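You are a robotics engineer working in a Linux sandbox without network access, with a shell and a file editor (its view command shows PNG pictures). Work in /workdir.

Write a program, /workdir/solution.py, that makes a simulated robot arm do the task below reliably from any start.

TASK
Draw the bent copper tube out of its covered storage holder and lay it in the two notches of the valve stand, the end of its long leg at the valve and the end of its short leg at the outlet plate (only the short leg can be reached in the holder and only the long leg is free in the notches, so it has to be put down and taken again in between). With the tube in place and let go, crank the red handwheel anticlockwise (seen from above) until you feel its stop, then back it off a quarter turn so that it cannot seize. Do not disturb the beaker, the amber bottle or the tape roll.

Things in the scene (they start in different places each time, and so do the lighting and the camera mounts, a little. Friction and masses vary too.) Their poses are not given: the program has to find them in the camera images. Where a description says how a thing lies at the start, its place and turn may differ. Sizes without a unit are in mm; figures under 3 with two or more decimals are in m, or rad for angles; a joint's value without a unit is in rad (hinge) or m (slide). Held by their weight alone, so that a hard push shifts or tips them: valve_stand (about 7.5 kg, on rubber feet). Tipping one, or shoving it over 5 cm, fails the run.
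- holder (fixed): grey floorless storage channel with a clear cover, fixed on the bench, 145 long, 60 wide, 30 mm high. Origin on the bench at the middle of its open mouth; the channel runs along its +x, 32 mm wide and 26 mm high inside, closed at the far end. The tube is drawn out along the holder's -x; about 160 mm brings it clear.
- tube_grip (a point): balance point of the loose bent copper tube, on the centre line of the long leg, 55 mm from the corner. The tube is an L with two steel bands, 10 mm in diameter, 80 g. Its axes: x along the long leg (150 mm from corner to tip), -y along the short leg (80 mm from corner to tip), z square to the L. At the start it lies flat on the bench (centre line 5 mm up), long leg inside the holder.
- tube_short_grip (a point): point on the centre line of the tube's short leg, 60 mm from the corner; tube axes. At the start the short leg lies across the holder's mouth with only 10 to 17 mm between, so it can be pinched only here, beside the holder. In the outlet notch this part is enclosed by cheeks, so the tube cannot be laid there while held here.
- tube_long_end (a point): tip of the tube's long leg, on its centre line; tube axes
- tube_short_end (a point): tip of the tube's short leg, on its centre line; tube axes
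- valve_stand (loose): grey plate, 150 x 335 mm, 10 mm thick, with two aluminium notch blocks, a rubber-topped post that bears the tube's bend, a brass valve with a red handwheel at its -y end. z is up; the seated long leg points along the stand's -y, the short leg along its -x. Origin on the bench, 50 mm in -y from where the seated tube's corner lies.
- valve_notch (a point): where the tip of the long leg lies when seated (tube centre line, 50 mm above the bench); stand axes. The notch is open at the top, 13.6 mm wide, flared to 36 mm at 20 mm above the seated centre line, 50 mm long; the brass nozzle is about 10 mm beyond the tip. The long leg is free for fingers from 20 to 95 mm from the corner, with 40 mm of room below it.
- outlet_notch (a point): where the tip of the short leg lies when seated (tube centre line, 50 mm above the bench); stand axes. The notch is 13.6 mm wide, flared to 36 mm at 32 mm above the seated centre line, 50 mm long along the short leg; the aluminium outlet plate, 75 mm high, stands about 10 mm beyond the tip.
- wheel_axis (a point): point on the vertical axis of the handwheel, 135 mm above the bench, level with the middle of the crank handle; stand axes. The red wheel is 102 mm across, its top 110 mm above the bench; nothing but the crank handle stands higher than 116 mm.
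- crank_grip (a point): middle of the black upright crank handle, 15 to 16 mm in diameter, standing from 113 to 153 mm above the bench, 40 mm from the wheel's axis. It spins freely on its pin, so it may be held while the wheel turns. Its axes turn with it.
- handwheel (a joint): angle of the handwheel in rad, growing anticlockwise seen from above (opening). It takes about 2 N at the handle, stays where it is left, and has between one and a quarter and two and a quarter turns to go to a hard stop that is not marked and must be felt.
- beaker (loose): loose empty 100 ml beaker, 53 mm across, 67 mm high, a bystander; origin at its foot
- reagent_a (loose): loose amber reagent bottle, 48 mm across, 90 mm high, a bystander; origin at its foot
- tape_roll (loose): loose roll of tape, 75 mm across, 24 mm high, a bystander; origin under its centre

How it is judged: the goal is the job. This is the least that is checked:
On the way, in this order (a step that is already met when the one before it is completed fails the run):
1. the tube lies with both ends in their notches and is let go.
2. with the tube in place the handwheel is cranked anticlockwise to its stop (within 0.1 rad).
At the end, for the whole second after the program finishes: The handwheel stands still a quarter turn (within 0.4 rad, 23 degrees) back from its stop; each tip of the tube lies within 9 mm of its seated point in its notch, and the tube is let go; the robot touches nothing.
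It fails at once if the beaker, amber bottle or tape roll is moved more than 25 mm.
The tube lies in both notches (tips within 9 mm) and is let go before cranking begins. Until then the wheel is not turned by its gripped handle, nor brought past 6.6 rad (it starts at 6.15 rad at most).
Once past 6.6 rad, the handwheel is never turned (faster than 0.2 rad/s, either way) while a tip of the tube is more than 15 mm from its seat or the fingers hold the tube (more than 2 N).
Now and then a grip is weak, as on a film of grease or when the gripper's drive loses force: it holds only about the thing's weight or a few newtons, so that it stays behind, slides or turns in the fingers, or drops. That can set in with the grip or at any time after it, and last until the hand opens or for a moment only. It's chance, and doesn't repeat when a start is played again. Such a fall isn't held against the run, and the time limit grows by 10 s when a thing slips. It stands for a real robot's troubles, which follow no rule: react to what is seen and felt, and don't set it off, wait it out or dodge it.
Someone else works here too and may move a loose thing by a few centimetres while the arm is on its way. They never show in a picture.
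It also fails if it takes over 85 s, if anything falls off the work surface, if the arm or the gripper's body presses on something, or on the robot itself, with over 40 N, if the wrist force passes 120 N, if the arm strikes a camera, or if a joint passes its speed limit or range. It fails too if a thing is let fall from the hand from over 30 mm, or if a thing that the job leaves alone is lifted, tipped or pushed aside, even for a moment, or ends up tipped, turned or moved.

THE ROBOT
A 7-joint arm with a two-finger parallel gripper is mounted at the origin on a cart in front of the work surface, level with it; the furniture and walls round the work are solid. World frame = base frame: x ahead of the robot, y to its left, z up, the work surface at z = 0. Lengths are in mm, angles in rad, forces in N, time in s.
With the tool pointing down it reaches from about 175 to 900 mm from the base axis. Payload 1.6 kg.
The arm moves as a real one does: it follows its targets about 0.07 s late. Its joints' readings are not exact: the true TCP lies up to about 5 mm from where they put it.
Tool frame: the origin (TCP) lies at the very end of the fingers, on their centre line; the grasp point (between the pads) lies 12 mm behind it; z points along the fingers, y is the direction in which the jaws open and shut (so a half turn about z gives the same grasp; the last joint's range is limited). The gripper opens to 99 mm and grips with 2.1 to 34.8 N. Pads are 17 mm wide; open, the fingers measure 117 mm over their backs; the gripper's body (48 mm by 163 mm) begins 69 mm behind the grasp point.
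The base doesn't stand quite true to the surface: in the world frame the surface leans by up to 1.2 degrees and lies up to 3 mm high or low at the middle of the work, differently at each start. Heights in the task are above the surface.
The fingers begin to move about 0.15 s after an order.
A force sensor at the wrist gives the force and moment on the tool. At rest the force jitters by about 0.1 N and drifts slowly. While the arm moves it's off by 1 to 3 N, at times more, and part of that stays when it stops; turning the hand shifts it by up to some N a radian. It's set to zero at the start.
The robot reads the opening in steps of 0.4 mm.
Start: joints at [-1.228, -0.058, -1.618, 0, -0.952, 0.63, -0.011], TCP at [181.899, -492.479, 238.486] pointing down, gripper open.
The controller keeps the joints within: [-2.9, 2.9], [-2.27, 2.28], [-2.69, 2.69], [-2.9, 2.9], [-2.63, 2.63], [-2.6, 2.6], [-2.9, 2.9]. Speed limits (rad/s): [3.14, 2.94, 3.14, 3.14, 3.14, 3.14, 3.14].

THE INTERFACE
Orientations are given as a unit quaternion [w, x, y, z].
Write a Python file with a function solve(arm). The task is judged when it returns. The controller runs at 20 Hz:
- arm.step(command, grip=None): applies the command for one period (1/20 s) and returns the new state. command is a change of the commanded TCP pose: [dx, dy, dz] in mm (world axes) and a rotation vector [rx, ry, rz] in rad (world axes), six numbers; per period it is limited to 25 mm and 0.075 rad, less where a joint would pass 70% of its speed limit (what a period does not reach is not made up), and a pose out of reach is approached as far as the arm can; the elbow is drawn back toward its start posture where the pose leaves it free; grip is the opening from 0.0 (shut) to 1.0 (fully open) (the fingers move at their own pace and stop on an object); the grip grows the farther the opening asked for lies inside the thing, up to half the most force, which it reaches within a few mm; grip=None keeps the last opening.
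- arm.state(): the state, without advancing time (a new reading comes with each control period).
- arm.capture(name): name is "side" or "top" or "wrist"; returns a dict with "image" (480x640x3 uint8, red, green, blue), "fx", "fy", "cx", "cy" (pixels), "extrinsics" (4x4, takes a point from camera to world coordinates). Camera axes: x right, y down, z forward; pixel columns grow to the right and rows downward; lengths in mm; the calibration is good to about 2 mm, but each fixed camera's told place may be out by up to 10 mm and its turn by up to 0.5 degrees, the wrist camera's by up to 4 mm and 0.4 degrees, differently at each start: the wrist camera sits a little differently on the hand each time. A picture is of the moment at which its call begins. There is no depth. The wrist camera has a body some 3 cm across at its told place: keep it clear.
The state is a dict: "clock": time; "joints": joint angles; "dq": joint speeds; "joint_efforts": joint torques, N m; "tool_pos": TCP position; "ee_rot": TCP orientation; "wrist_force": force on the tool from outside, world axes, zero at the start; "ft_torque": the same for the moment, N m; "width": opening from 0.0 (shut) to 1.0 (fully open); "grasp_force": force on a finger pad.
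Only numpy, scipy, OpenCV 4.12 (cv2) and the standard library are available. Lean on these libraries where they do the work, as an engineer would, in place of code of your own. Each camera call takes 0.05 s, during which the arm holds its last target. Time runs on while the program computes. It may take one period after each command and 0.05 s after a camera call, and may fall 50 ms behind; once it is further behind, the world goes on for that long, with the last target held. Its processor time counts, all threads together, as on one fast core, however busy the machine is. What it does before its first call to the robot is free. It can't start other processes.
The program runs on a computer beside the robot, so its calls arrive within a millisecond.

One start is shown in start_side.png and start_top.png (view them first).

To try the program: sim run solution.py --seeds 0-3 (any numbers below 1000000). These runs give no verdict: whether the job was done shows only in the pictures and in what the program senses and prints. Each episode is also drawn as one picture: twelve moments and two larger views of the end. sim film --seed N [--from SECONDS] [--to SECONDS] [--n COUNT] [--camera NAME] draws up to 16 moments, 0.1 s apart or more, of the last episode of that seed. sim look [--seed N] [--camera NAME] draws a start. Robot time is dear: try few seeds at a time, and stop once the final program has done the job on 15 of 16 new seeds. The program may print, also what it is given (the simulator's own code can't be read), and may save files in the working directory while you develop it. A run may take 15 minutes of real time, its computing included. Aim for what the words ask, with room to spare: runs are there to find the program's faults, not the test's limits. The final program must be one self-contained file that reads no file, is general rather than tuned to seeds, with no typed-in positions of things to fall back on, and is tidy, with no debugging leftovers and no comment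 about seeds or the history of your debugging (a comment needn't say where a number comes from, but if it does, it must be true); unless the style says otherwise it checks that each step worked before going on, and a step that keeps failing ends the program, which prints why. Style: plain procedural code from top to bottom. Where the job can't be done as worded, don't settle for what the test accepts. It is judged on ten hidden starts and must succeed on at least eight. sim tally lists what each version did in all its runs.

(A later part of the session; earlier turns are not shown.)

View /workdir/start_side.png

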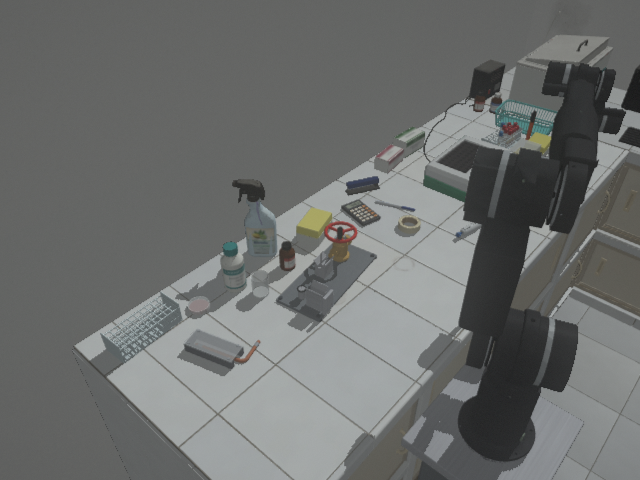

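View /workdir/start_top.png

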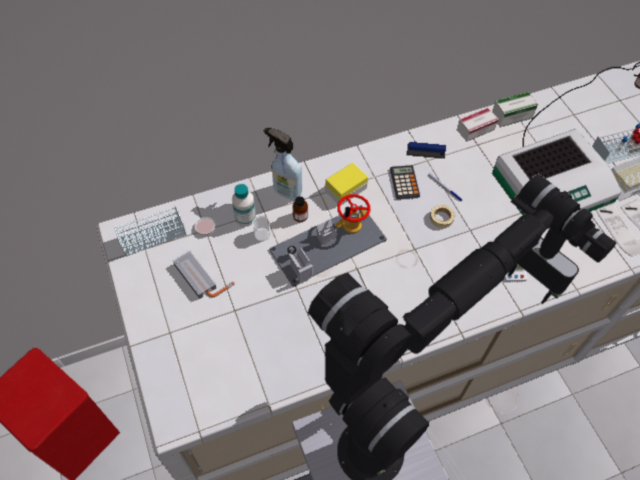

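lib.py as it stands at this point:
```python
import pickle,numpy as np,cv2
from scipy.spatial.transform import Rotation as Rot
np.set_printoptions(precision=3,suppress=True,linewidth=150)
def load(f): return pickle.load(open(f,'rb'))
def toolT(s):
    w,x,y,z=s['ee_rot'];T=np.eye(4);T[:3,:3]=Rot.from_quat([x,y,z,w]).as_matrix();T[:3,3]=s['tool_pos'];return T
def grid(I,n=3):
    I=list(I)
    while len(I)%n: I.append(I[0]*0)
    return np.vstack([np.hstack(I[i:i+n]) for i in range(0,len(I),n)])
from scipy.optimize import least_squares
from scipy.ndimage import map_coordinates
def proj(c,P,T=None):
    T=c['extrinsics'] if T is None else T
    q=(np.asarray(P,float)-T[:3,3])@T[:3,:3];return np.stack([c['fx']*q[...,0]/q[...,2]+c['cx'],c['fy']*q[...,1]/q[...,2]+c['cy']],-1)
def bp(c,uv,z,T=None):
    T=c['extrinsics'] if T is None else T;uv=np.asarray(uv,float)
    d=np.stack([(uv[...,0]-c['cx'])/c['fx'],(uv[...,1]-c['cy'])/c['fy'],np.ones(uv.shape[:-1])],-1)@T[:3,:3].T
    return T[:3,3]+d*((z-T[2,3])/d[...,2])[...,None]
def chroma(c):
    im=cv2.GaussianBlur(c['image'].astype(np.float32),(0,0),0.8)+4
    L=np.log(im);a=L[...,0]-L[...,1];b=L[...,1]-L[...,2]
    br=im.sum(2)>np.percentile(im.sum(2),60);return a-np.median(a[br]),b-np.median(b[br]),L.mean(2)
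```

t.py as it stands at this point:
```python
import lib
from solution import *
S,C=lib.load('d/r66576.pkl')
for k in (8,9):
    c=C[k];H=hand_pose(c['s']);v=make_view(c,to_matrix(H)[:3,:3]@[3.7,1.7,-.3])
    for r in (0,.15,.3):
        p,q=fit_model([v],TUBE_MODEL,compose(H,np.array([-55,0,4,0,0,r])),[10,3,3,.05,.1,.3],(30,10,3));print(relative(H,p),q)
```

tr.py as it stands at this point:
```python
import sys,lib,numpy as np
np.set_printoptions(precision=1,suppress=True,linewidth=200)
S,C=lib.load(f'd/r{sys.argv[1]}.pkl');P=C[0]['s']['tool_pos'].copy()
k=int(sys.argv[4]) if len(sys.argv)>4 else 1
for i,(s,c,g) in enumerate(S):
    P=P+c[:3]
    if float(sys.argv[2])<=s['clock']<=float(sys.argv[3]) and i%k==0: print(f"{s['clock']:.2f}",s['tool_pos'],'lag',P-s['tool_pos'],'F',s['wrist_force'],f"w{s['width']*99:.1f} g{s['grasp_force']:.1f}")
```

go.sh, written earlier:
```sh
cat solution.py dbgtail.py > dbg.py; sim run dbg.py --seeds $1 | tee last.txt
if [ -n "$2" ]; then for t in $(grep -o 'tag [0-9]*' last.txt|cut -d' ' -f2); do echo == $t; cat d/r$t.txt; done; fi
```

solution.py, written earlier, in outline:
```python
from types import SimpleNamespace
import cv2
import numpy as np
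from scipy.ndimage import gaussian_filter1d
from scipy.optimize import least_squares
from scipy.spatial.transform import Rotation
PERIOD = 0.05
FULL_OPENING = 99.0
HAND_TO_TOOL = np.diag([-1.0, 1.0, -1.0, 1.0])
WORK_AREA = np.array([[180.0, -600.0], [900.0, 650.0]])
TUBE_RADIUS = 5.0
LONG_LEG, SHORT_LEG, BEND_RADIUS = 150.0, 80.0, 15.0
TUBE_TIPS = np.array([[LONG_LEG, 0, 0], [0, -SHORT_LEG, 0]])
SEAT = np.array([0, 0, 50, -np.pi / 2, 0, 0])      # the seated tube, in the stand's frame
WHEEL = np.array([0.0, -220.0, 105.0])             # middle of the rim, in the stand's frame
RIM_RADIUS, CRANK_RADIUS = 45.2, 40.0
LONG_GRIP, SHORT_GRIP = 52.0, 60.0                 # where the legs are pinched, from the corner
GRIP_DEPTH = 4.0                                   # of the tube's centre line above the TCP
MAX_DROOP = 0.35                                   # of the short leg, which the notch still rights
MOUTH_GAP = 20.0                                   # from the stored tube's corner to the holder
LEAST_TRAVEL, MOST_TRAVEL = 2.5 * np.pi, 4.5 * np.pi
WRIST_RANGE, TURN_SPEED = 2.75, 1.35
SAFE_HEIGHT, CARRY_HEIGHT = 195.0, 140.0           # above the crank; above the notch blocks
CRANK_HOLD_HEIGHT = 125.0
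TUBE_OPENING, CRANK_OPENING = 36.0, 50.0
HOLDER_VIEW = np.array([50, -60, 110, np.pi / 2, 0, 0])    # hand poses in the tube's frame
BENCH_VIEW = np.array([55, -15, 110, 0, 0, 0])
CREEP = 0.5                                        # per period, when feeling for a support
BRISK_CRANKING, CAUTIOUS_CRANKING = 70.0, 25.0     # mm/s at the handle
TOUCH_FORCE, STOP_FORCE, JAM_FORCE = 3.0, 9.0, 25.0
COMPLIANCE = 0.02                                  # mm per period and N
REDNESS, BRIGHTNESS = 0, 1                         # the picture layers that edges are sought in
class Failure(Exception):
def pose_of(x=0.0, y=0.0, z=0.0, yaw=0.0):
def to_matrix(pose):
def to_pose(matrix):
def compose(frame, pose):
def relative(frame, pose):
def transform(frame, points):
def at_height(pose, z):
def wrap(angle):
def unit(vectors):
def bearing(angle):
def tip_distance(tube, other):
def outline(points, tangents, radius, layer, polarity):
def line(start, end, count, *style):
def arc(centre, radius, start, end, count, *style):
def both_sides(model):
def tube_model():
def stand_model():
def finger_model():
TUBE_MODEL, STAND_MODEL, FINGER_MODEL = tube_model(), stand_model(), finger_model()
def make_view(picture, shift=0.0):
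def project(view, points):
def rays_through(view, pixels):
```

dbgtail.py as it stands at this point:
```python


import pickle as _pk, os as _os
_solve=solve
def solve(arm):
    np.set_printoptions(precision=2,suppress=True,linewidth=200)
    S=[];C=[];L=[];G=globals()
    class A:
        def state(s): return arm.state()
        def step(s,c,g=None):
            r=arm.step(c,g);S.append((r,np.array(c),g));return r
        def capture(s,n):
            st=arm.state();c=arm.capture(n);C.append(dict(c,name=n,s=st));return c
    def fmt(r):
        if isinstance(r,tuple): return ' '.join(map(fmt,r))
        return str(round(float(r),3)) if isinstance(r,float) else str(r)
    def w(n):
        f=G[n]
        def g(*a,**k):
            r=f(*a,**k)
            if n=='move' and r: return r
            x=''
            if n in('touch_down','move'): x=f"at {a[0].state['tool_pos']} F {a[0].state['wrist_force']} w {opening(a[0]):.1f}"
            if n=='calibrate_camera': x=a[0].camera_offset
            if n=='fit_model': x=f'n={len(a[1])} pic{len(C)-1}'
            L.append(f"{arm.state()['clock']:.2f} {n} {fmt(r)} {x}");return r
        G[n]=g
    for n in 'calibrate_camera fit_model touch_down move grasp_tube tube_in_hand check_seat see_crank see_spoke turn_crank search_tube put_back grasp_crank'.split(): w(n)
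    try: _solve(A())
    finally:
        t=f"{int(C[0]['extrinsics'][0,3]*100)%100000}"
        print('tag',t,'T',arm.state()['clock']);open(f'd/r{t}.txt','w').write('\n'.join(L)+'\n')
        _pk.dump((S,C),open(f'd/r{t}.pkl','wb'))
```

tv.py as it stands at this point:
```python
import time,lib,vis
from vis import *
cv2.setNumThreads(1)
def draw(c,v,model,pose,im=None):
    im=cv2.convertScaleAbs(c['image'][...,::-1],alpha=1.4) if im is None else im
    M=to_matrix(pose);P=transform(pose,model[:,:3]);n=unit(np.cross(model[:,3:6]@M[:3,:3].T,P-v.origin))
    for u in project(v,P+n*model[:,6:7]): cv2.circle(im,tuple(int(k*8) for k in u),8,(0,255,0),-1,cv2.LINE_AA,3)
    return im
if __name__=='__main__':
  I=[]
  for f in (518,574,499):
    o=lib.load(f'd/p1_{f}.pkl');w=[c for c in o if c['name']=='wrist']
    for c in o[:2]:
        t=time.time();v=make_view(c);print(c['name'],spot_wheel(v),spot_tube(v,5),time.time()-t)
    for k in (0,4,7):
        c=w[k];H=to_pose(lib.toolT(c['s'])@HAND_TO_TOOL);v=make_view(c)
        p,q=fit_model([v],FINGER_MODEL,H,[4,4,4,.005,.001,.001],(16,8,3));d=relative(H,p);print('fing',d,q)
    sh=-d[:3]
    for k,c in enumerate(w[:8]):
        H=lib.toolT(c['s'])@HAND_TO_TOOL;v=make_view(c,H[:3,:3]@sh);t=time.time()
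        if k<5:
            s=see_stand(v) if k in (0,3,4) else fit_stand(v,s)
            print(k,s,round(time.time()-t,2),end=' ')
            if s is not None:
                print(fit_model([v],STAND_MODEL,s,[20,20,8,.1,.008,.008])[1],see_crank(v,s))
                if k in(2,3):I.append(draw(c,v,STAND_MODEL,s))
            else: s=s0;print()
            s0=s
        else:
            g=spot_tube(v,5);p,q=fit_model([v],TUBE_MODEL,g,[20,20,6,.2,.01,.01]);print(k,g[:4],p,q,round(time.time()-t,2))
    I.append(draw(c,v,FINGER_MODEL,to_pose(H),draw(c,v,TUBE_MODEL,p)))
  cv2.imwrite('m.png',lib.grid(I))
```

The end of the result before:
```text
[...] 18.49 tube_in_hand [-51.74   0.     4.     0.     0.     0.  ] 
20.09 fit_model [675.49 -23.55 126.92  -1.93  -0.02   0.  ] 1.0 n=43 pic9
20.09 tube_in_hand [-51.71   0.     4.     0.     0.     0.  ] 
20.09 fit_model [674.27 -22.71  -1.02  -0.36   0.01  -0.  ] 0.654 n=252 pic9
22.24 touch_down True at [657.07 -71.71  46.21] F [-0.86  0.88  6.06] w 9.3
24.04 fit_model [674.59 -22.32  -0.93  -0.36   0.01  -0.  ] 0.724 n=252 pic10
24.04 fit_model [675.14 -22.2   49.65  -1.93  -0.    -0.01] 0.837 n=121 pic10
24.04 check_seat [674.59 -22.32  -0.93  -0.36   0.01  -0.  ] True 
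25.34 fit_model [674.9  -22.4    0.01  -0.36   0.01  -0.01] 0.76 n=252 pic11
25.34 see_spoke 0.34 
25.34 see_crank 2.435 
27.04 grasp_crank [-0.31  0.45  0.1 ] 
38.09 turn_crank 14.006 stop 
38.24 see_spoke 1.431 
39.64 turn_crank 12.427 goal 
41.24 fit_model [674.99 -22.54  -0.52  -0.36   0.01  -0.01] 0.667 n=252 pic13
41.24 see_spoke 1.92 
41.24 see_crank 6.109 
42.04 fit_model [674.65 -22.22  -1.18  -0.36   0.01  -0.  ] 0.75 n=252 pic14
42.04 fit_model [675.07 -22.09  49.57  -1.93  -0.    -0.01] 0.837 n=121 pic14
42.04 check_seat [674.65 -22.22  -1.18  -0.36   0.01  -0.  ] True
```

```bash
cd /workdir; cat > an.sh <<'E'
for t in $(grep -o 'tag [0-9]*' last.txt|cut -d' ' -f2); do echo == $t; grep -E 'move|search|put_back|None $|False|turn_crank|see_crank' d/r$t.txt | grep -v calib; done
E
bash go.sh 5-12 | grep -v drawn; bash an.sh
```

```text
seed 5: ran (26.72 s, 0.33 s of it while the program computed)
  peaks (forces smoothed over 0.04 s; joint_speed as a share of its limit): {'wrist_N': 11.02, 'joint_speed': 0.4}
  printed:
    Stopped: the valve stand is not seen in the same place twice.
    tag 63932 T 25.425
seed 6: ran (52.11 s, 0.26 s of it while the program computed)
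  peaks (forces smoothed over 0.04 s; joint_speed as a share of its limit): {'wrist_N': 14.39, 'joint_speed': 0.41}
  printed:
    Done: the tube is seated and the valve is open, a quarter turn off its stop.
    tag 66952 T 50.7583
seed 7: ran (51.67 s, 0.52 s of it while the program computed)
  peaks (forces smoothed over 0.04 s; joint_speed as a share of its limit): {'wrist_N': 14.13, 'joint_speed': 0.41}
  printed:
    Done: the tube is seated and the valve is open, a quarter turn off its stop.
    tag 64437 T 50.3667
seed 8: ran (48.39 s, 0.49 s of it while the program computed)
  peaks (forces smoothed over 0.04 s; joint_speed as a share of its limit): {'wrist_N': 12.36, 'joint_speed': 0.42}; upsets: ['valve_stand was moved 16 mm at 19.4 s']
  printed:
    Done: the tube is seated and the valve is open, a quarter turn off its stop.
    tag 64949 T 47.0917
seed 9: ran (27.37 s, 0.42 s of it while the program computed)
  peaks (forces smoothed over 0.04 s; joint_speed as a share of its limit): {'wrist_N': 10.52, 'joint_speed': 0.43}; upsets: ['valve_stand was moved 22 mm at 19.1 s']
  printed:
    Stopped: the valve stand is not seen in the same place twice.
    tag 66213 T 26.0667
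seed 10: ran (42.32 s, 0.37 s of it while the program computed)
  peaks (forces smoothed over 0.04 s; joint_speed as a share of its limit): {'wrist_N': 13.03, 'joint_speed': 0.42}
  printed:
    Done: the tube is seated and the valve is open, a quarter turn off its stop.
    tag 67529 T 41.0167
seed 11: ran (28.09 s, 0.49 s of it while the program computed)
  peaks (forces smoothed over 0.04 s; joint_speed as a share of its limit): {'wrist_N': 10.82, 'joint_speed': 0.42}
  printed:
    Stopped: the valve stand is not seen in the same place twice.
    tag 62421 T 26.7417
seed 12: ran (45.97 s, 0.62 s of it while the program computed)
  peaks (forces smoothed over 0.04 s; joint_speed as a share of its limit): {'wrist_N': 14.05, 'joint_speed': 0.42}
  printed:
    Done: the tube is seated and the valve is open, a quarter turn off its stop.
    tag 61848 T 44.6083
8 run
== 63932
== 66952
30.96 see_crank 0.541 
46.81 turn_crank 14.005 stop 
48.36 turn_crank 12.427 goal 
49.96 see_crank 6.117 
== 64437
16.13 move False at [469.55 368.14 120.92] F [-0.32  0.46  0.55] w 2.1
18.97 search_tube [425.1  392.09   9.78   5.98  -0.01   0.02] 
32.57 see_crank 1.649 
46.42 turn_crank 13.998 stop 
47.97 turn_crank 12.427 goal 
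49.57 see_crank 6.117 
== 64949
28.79 see_crank 1.326 
43.14 turn_crank 14.003 stop 
44.69 turn_crank 12.427 goal 
46.29 see_crank 6.1 
== 66213
== 67529
25.32 see_crank 3.089 
37.07 turn_crank 14.009 stop 
38.62 turn_crank 12.427 goal 
40.22 see_crank 6.109 
== 62421
== 61848
25.61 see_crank 0.977 
40.66 turn_crank 14.006 stop 
42.21 turn_crank 12.427 goal 
43.81 see_crank 6.109
```

```bash
cd /workdir; for t in 63932 66213 62421 66952 64949; do echo == $t; awk '$1>17 && $1<30' d/r$t.txt | grep -v n=43; done; cat > t.py <<'E'
import lib,re
from solution import *
from tv import draw
I=[]
for t in (63932,66213,62421,66952):
    S,C=lib.load(f'd/r{t}.pkl');L=open(f'd/r{t}.txt').read().split('\n')
    off=np.array([l for l in L if 'calib' in l][0].split('[')[1].strip(']').split(),float)
    for k in (9,10,11):
        l=[l for l in L if f'n=252 pic{k}' in l][-1];p=np.array(l.split('[')[1].split(']')[0].split(),float)
        c=C[k];v=make_view(c,to_matrix(hand_pose(c['s']))[:3,:3]@off)
        p,q=fit_model([v],STAND_MODEL,p,[20,20,8,.1,.008,.008])
        im=draw(c,v,STAND_MODEL,p);cv2.putText(im,f'{q:.2f}',(5,25),0,.8,(0,255,255),2);I.append(im)
cv2.imwrite('m.png',lib.grid(I))
E
sed -i 's/import time,lib,vis/import time,lib/;s/from vis/from solution/' tv.py; python3 t.py
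```

View /workdir/m.png

```text
== 63932
18.02 fit_model [648.26 -69.8   -0.3   -0.46   0.02  -0.  ] 0.671 n=252 pic8
18.02 tube_in_hand [-52.   0.   4.   0.   0.   0.] 
19.62 tube_in_hand [-51.99   0.     4.     0.     0.     0.  ] 
19.62 fit_model [650.04 -69.18  -7.16  -0.46   0.01  -0.  ] 0.731 n=252 pic9
20.93 fit_model [647.62 -70.27   0.56  -0.47   0.03  -0.01] 0.671 n=252 pic10
20.93 tube_in_hand [-51.98   0.     4.     0.     0.     0.  ] 
22.52 tube_in_hand [-52.   0.   4.   0.   0.   0.] 
22.52 fit_model [650.13 -69.11  -6.78  -0.46   0.01  -0.  ] 0.692 n=252 pic11
23.82 fit_model [647.72 -70.44   0.18  -0.47   0.03  -0.01] 0.618 n=252 pic12
23.82 tube_in_hand [-52.05   0.     4.     0.     0.     0.  ] 
25.43 tube_in_hand [-51.98   0.     4.     0.     0.     0.  ] 
25.43 fit_model [650.06 -69.    -6.8   -0.46   0.01  -0.  ] 0.692 n=252 pic13
== 66213
18.66 fit_model [539.25   6.99   1.24   0.03   0.03  -0.02] 0.724 n=252 pic8
18.66 tube_in_hand [-52.13   0.     4.     0.     0.     0.  ] 
20.26 tube_in_hand [-52.19   0.     4.     0.     0.     0.  ] 
20.26 fit_model [541.52   2.48  14.93   0.01   0.03  -0.04] 0.346 n=252 pic9
21.56 fit_model [538.44  -0.78  12.42   0.03   0.03  -0.03] 0.211 n=252 pic10
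21.62 fit_model [521.62  -1.35  -1.97   0.04   0.02  -0.01] 0.724 n=252 pic10
21.62 tube_in_hand [-52.11   0.     4.     0.     0.     0.  ] 
23.17 tube_in_hand [-52.17   0.     4.     0.     0.     0.  ] 
23.17 fit_model [521.76  -0.77  -2.64   0.04   0.02  -0.01] 0.385 n=252 pic11
24.47 fit_model [520.37  -3.68   1.51   0.03   0.03  -0.02] 0.737 n=252 pic12
24.47 tube_in_hand [-52.16   0.     4.     0.     0.     0.  ] 
26.07 tube_in_hand [-52.15   0.     4.     0.     0.     0.  ] 
26.07 fit_model [521.79  -0.9   -3.01   0.04   0.02  -0.01] 0.423 n=252 pic13
== 62421
19.34 fit_model [ 634.58 -139.5     1.13   -0.73    0.02   -0.02] 0.741 n=252 pic8
19.34 tube_in_hand [-52.03   0.     4.     0.     0.     0.  ] 
20.94 tube_in_hand [-51.95   0.     4.     0.     0.     0.  ] 
20.94 fit_model [ 639.77 -138.01   -5.11   -0.72    0.     -0.  ] 0.615 n=252 pic9
22.24 fit_model [ 632.37 -139.93    2.85   -0.73    0.02   -0.03] 0.688 n=252 pic10
22.24 tube_in_hand [-52.02   0.     4.     0.     0.     0.  ] 
23.84 tube_in_hand [-51.95   0.     4.     0.     0.     0.  ] 
23.84 fit_model [ 637.63 -139.46   -1.74   -0.72    0.01   -0.02] 0.442 n=252 pic11
25.14 fit_model [ 631.48 -140.28    4.09   -0.74    0.03   -0.04] 0.632 n=252 pic12
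25.14 tube_in_hand [-51.98   0.     4.     0.     0.     0.  ] 
26.74 tube_in_hand [-51.95   0.     4.     0.     0.     0.  ] 
26.74 fit_model [ 630.55 -143.49    9.07   -0.73    0.03   -0.03] 0.346 n=252 pic13
== 66952
18.26 fit_model [523.13  59.76   5.6   -0.04   0.03  -0.  ] 0.776 n=252 pic8
18.26 tube_in_hand [-51.71   0.     4.     0.     0.     0.  ] 
19.86 tube_in_hand [-51.69   0.     4.     0.     0.     0.  ] 
19.86 fit_model [524.35  61.46   1.12  -0.04   0.02   0.01] 0.5 n=252 pic9
21.16 fit_model [523.28  59.82   5.47  -0.04   0.03  -0.01] 0.766 n=252 pic10
21.16 tube_in_hand [-51.72   0.     4.     0.     0.     0.  ] 
22.76 tube_in_hand [-51.71   0.     4.     0.     0.     0.  ] 
22.76 fit_model [524.42  61.2    0.68  -0.04   0.02   0.  ] 0.5 n=252 pic11
24.06 fit_model [523.53  59.96   5.02  -0.04   0.03  -0.  ] 0.818 n=252 pic12
24.06 tube_in_hand [-51.7   0.    4.    0.    0.    0. ] 
25.66 tube_in_hand [-51.7   0.    4.    0.    0.    0. ] 
25.66 fit_model [524.33  61.67   1.3   -0.04   0.02   0.01] 0.481 n=252 pic13
27.81 touch_down True at [523.59   9.05  47.85] F [-0.65  0.32  7.37] w 9.3
29.66 fit_model [524.83  62.07   1.53  -0.04   0.02   0.01] 0.763 n=252 pic14
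29.66 fit_model [525.4   61.87  52.29  -1.6    0.01  -0.02] 0.837 n=121 pic14
29.66 check_seat [524.83  62.07   1.53  -0.04   0.02   0.01] True 
== 64949
18.94 fit_model [567.01 -64.48  -2.4   -0.23   0.02   0.  ] 0.789 n=252 pic8
18.94 tube_in_hand [-51.79   0.     4.     0.     0.     0.  ] 
20.54 tube_in_hand [-51.84   0.     4.     0.     0.     0.  ] 
20.54 fit_model [572.89 -64.45  -3.58  -0.23   0.01  -0.  ] 0.173 n=252 pic9
21.84 fit_model [567.27 -66.96   7.74  -0.24   0.02  -0.01] 0.187 n=252 pic10
21.84 fit_model [575.69 -51.78  -1.98  -0.23   0.02  -0.  ] 0.682 n=252 pic10
21.84 tube_in_hand [-51.78   0.     4.     0.     0.     0.  ] 
23.49 tube_in_hand [-51.81   0.     4.     0.     0.     0.  ] 
23.49 fit_model [575.85 -51.15  -2.41  -0.23   0.01   0.  ] 0.635 n=252 pic11
25.64 touch_down True at [ 564.92 -102.33   44.07] F [-1.68  1.3   7.28] w 9.3
27.49 fit_model [576.25 -50.51  -3.18  -0.23   0.02   0.  ] 0.776 n=252 pic12
27.49 fit_model [576.73 -50.77  47.39  -1.8    0.    -0.02] 0.837 n=121 pic12
27.49 check_seat [576.25 -50.51  -3.18  -0.23   0.02   0.  ] True 
28.79 fit_model [577.2  -50.68  -2.34  -0.23   0.01  -0.  ] 0.82 n=252 pic13
28.79 see_spoke 1.326 
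28.79 see_crank 1.326
```

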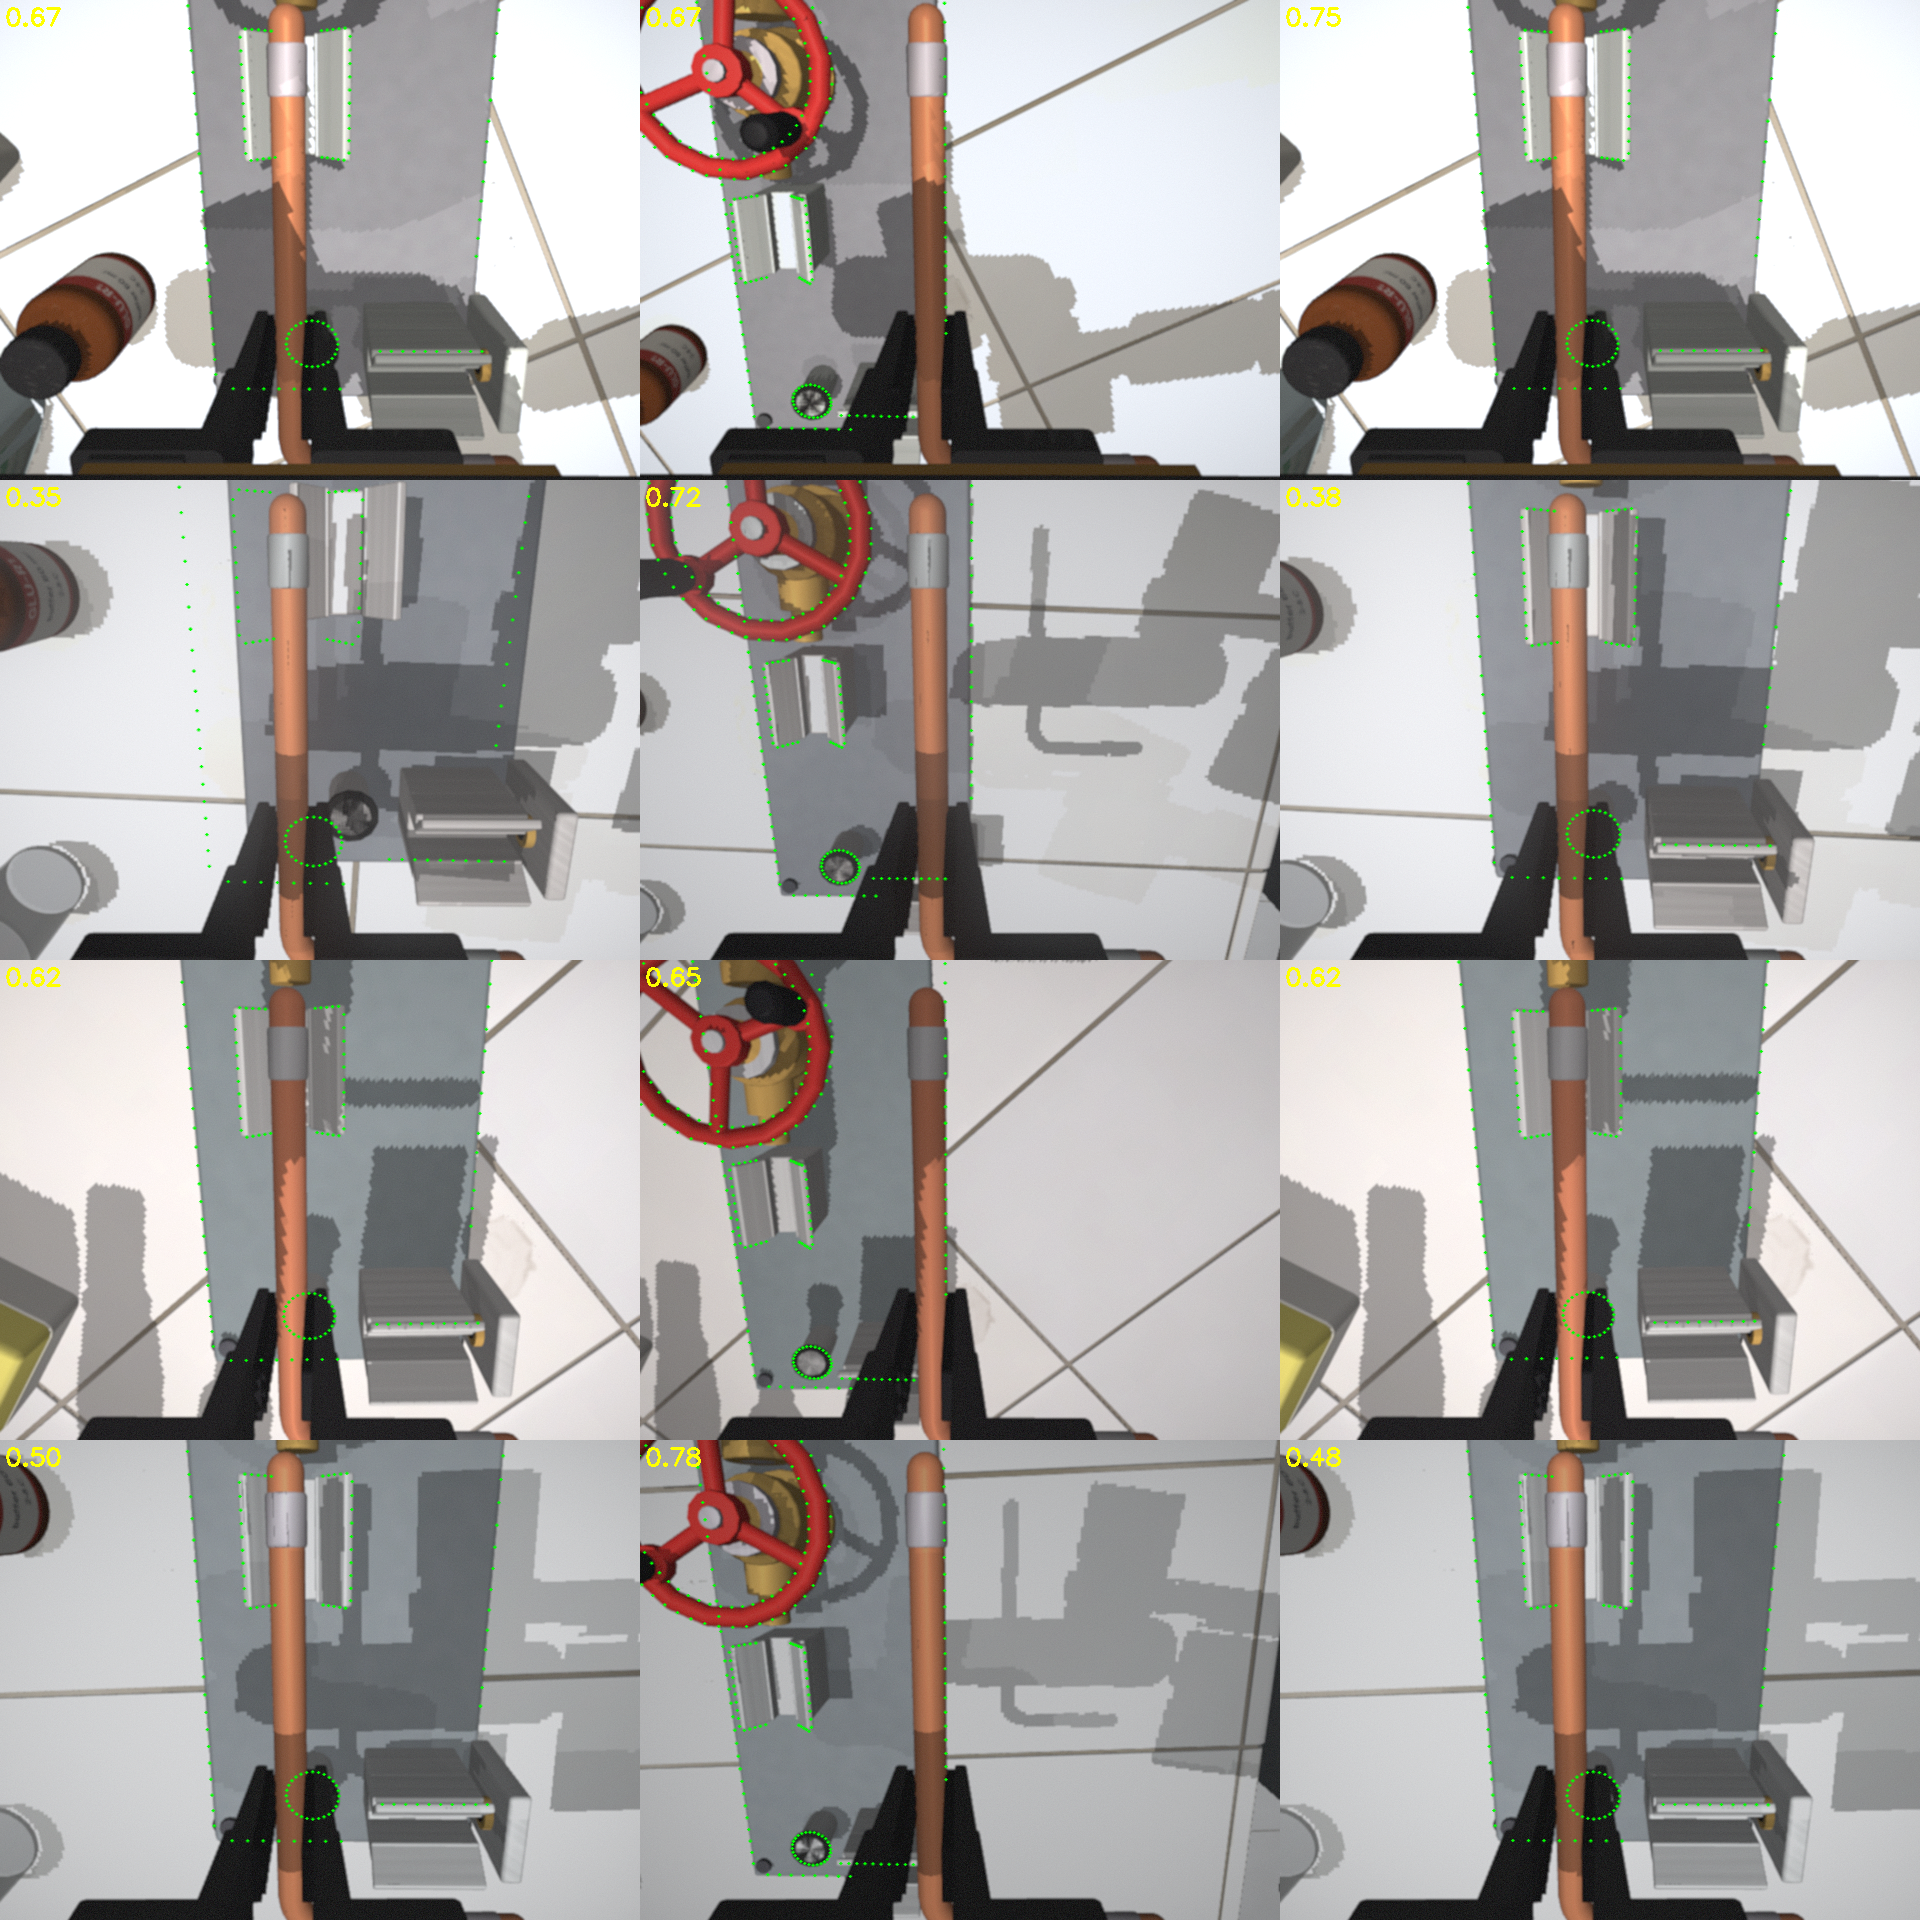

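```bash
cd /workdir; cat > t.py <<'E'
import lib,glob
from solution import *
I=[]
for f in sorted(glob.glob('d/r*.pkl')):
    S,C=lib.load(f);L=open(f[:-3]+'txt').read().split('\n')
    off=[l for l in L if 'calib' in l][0].split('[')[1]
    k=int([l for l in L if 'n=43' in l or 'n=36' in l][0].split('pic')[1])
    im=cv2.resize(cv2.convertScaleAbs(C[k]['image'][380:,240:620,::-1],alpha=1.5),None,fx=1.7,fy=1.7);cv2.putText(im,off,(200,25),0,.7,(0,0,255),2);I.append(im)
cv2.imwrite('m.png',lib.grid(I))
E
python3 t.py; awk '$1>14 && $1<25' d/r64437.txt; python3 tr.py 64437 15.5 16.3
```

View /workdir/m.png

```text
15.13 touch_down True at [468.39 367.55   6.09] F [-2.58 -1.35  8.65] w 36.0
15.48 grasp_tube [417.22 378.2    9.34   6.08  -0.01   0.  ] True 
16.13 move False at [469.55 368.14 120.92] F [-0.32  0.46  0.55] w 2.1
18.97 fit_model [425.12 392.09   9.83   5.98  -0.02   0.02] 0.944 n=121 pic9
18.97 fit_model [425.09 392.12   9.73   5.98  -0.02   0.02] 0.931 n=121 pic9
18.97 fit_model [425.1  392.09   9.78   5.98  -0.01   0.02] 0.951 n=121 pic9
18.97 fit_model [425.09 392.1    9.69   5.98  -0.01   0.02] 0.951 n=121 pic9
18.97 search_tube [425.1  392.09   9.78   5.98  -0.01   0.02] 
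20.47 fit_model [426.18 391.43  10.45   5.98  -0.01   0.02] 0.878 n=121 pic10
22.22 touch_down True at [476.   375.58   6.02] F [-2.12 -0.41  8.36] w 36.0
22.57 grasp_tube [426.18 391.43  10.45   5.98  -0.01   0.02] True 
15.53 [468.2 367.4   6.8] lag [-0.   0.5  2. ] F [-0.5  0.4 -1.3] w9.3 g17.4
15.58 [467.5 366.8   7.5] lag [0.7 1.1 5.3] F [-0.8  0.2 -2. ] w9.3 g17.4
15.63 [466.8 366.2  10. ] lag [1.4 1.7 8.8] F [-0.9 -0.1 -2.1] w9.3 g17.4
15.68 [466.4 365.9  15.1] lag [ 1.7  1.9 11.9] F [-0.6  0.3 -2.4] w9.3 g17.4
15.73 [466.6 366.1  22.9] lag [ 1.5  1.8 14.1] F [ 0.  -0.3 -2.7] w9.3 g17.4
15.78 [467.  366.3  33.2] lag [ 1.2  1.5 16. ] F [ 0.2 -0.4 -1.8] w9.3 g17.4
15.83 [467.5 366.7  45.6] lag [ 0.6  1.1 15.6] F [ 0.1  0.  -2.2] w9.3 g17.4
15.88 [468.4 367.3  59.3] lag [-0.2  0.5 14. ] F [-0.5  0.7 -0.8] w9.3 g17.4
15.93 [469.1 367.9  73.1] lag [-0.9 -0.  12.4] F [-1.3  0.6 -0.9] w9.3 g17.4
15.98 [469.5 368.2  86.2] lag [-1.3 -0.3 11.4] F [-1.5  0.7 -0.1] w9.3 g17.4
16.03 [469.5 368.2  98.5] lag [-1.3 -0.3 11.2] F [-1.3  0.6  0.3] w9.3 g13.0
16.08 [469.3 368.  110.3] lag [-1.2 -0.2  9.5] F [-0.6  0.1  0.7] w6.4 g0.0
16.13 [469.5 368.1 120.9] lag [-1.4 -0.3  7. ] F [-0.3  0.5  0.5] w2.1 g0.0
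16.18 [470.  368.5 129.5] lag [-1.9 -0.7 -1.6] F [-0.6  0.1  1.6] w0.7 g0.0
16.23 [471.  369.3 133.6] lag [-2.8 -1.4 -5.7] F [-0.2  0.3  1.1] w0.4 g0.0
16.28 [470.6 369.  133.1] lag [-2.5 -1.2 -5.2] F [-0.3  0.5  0.2] w0.4 g0.0
```

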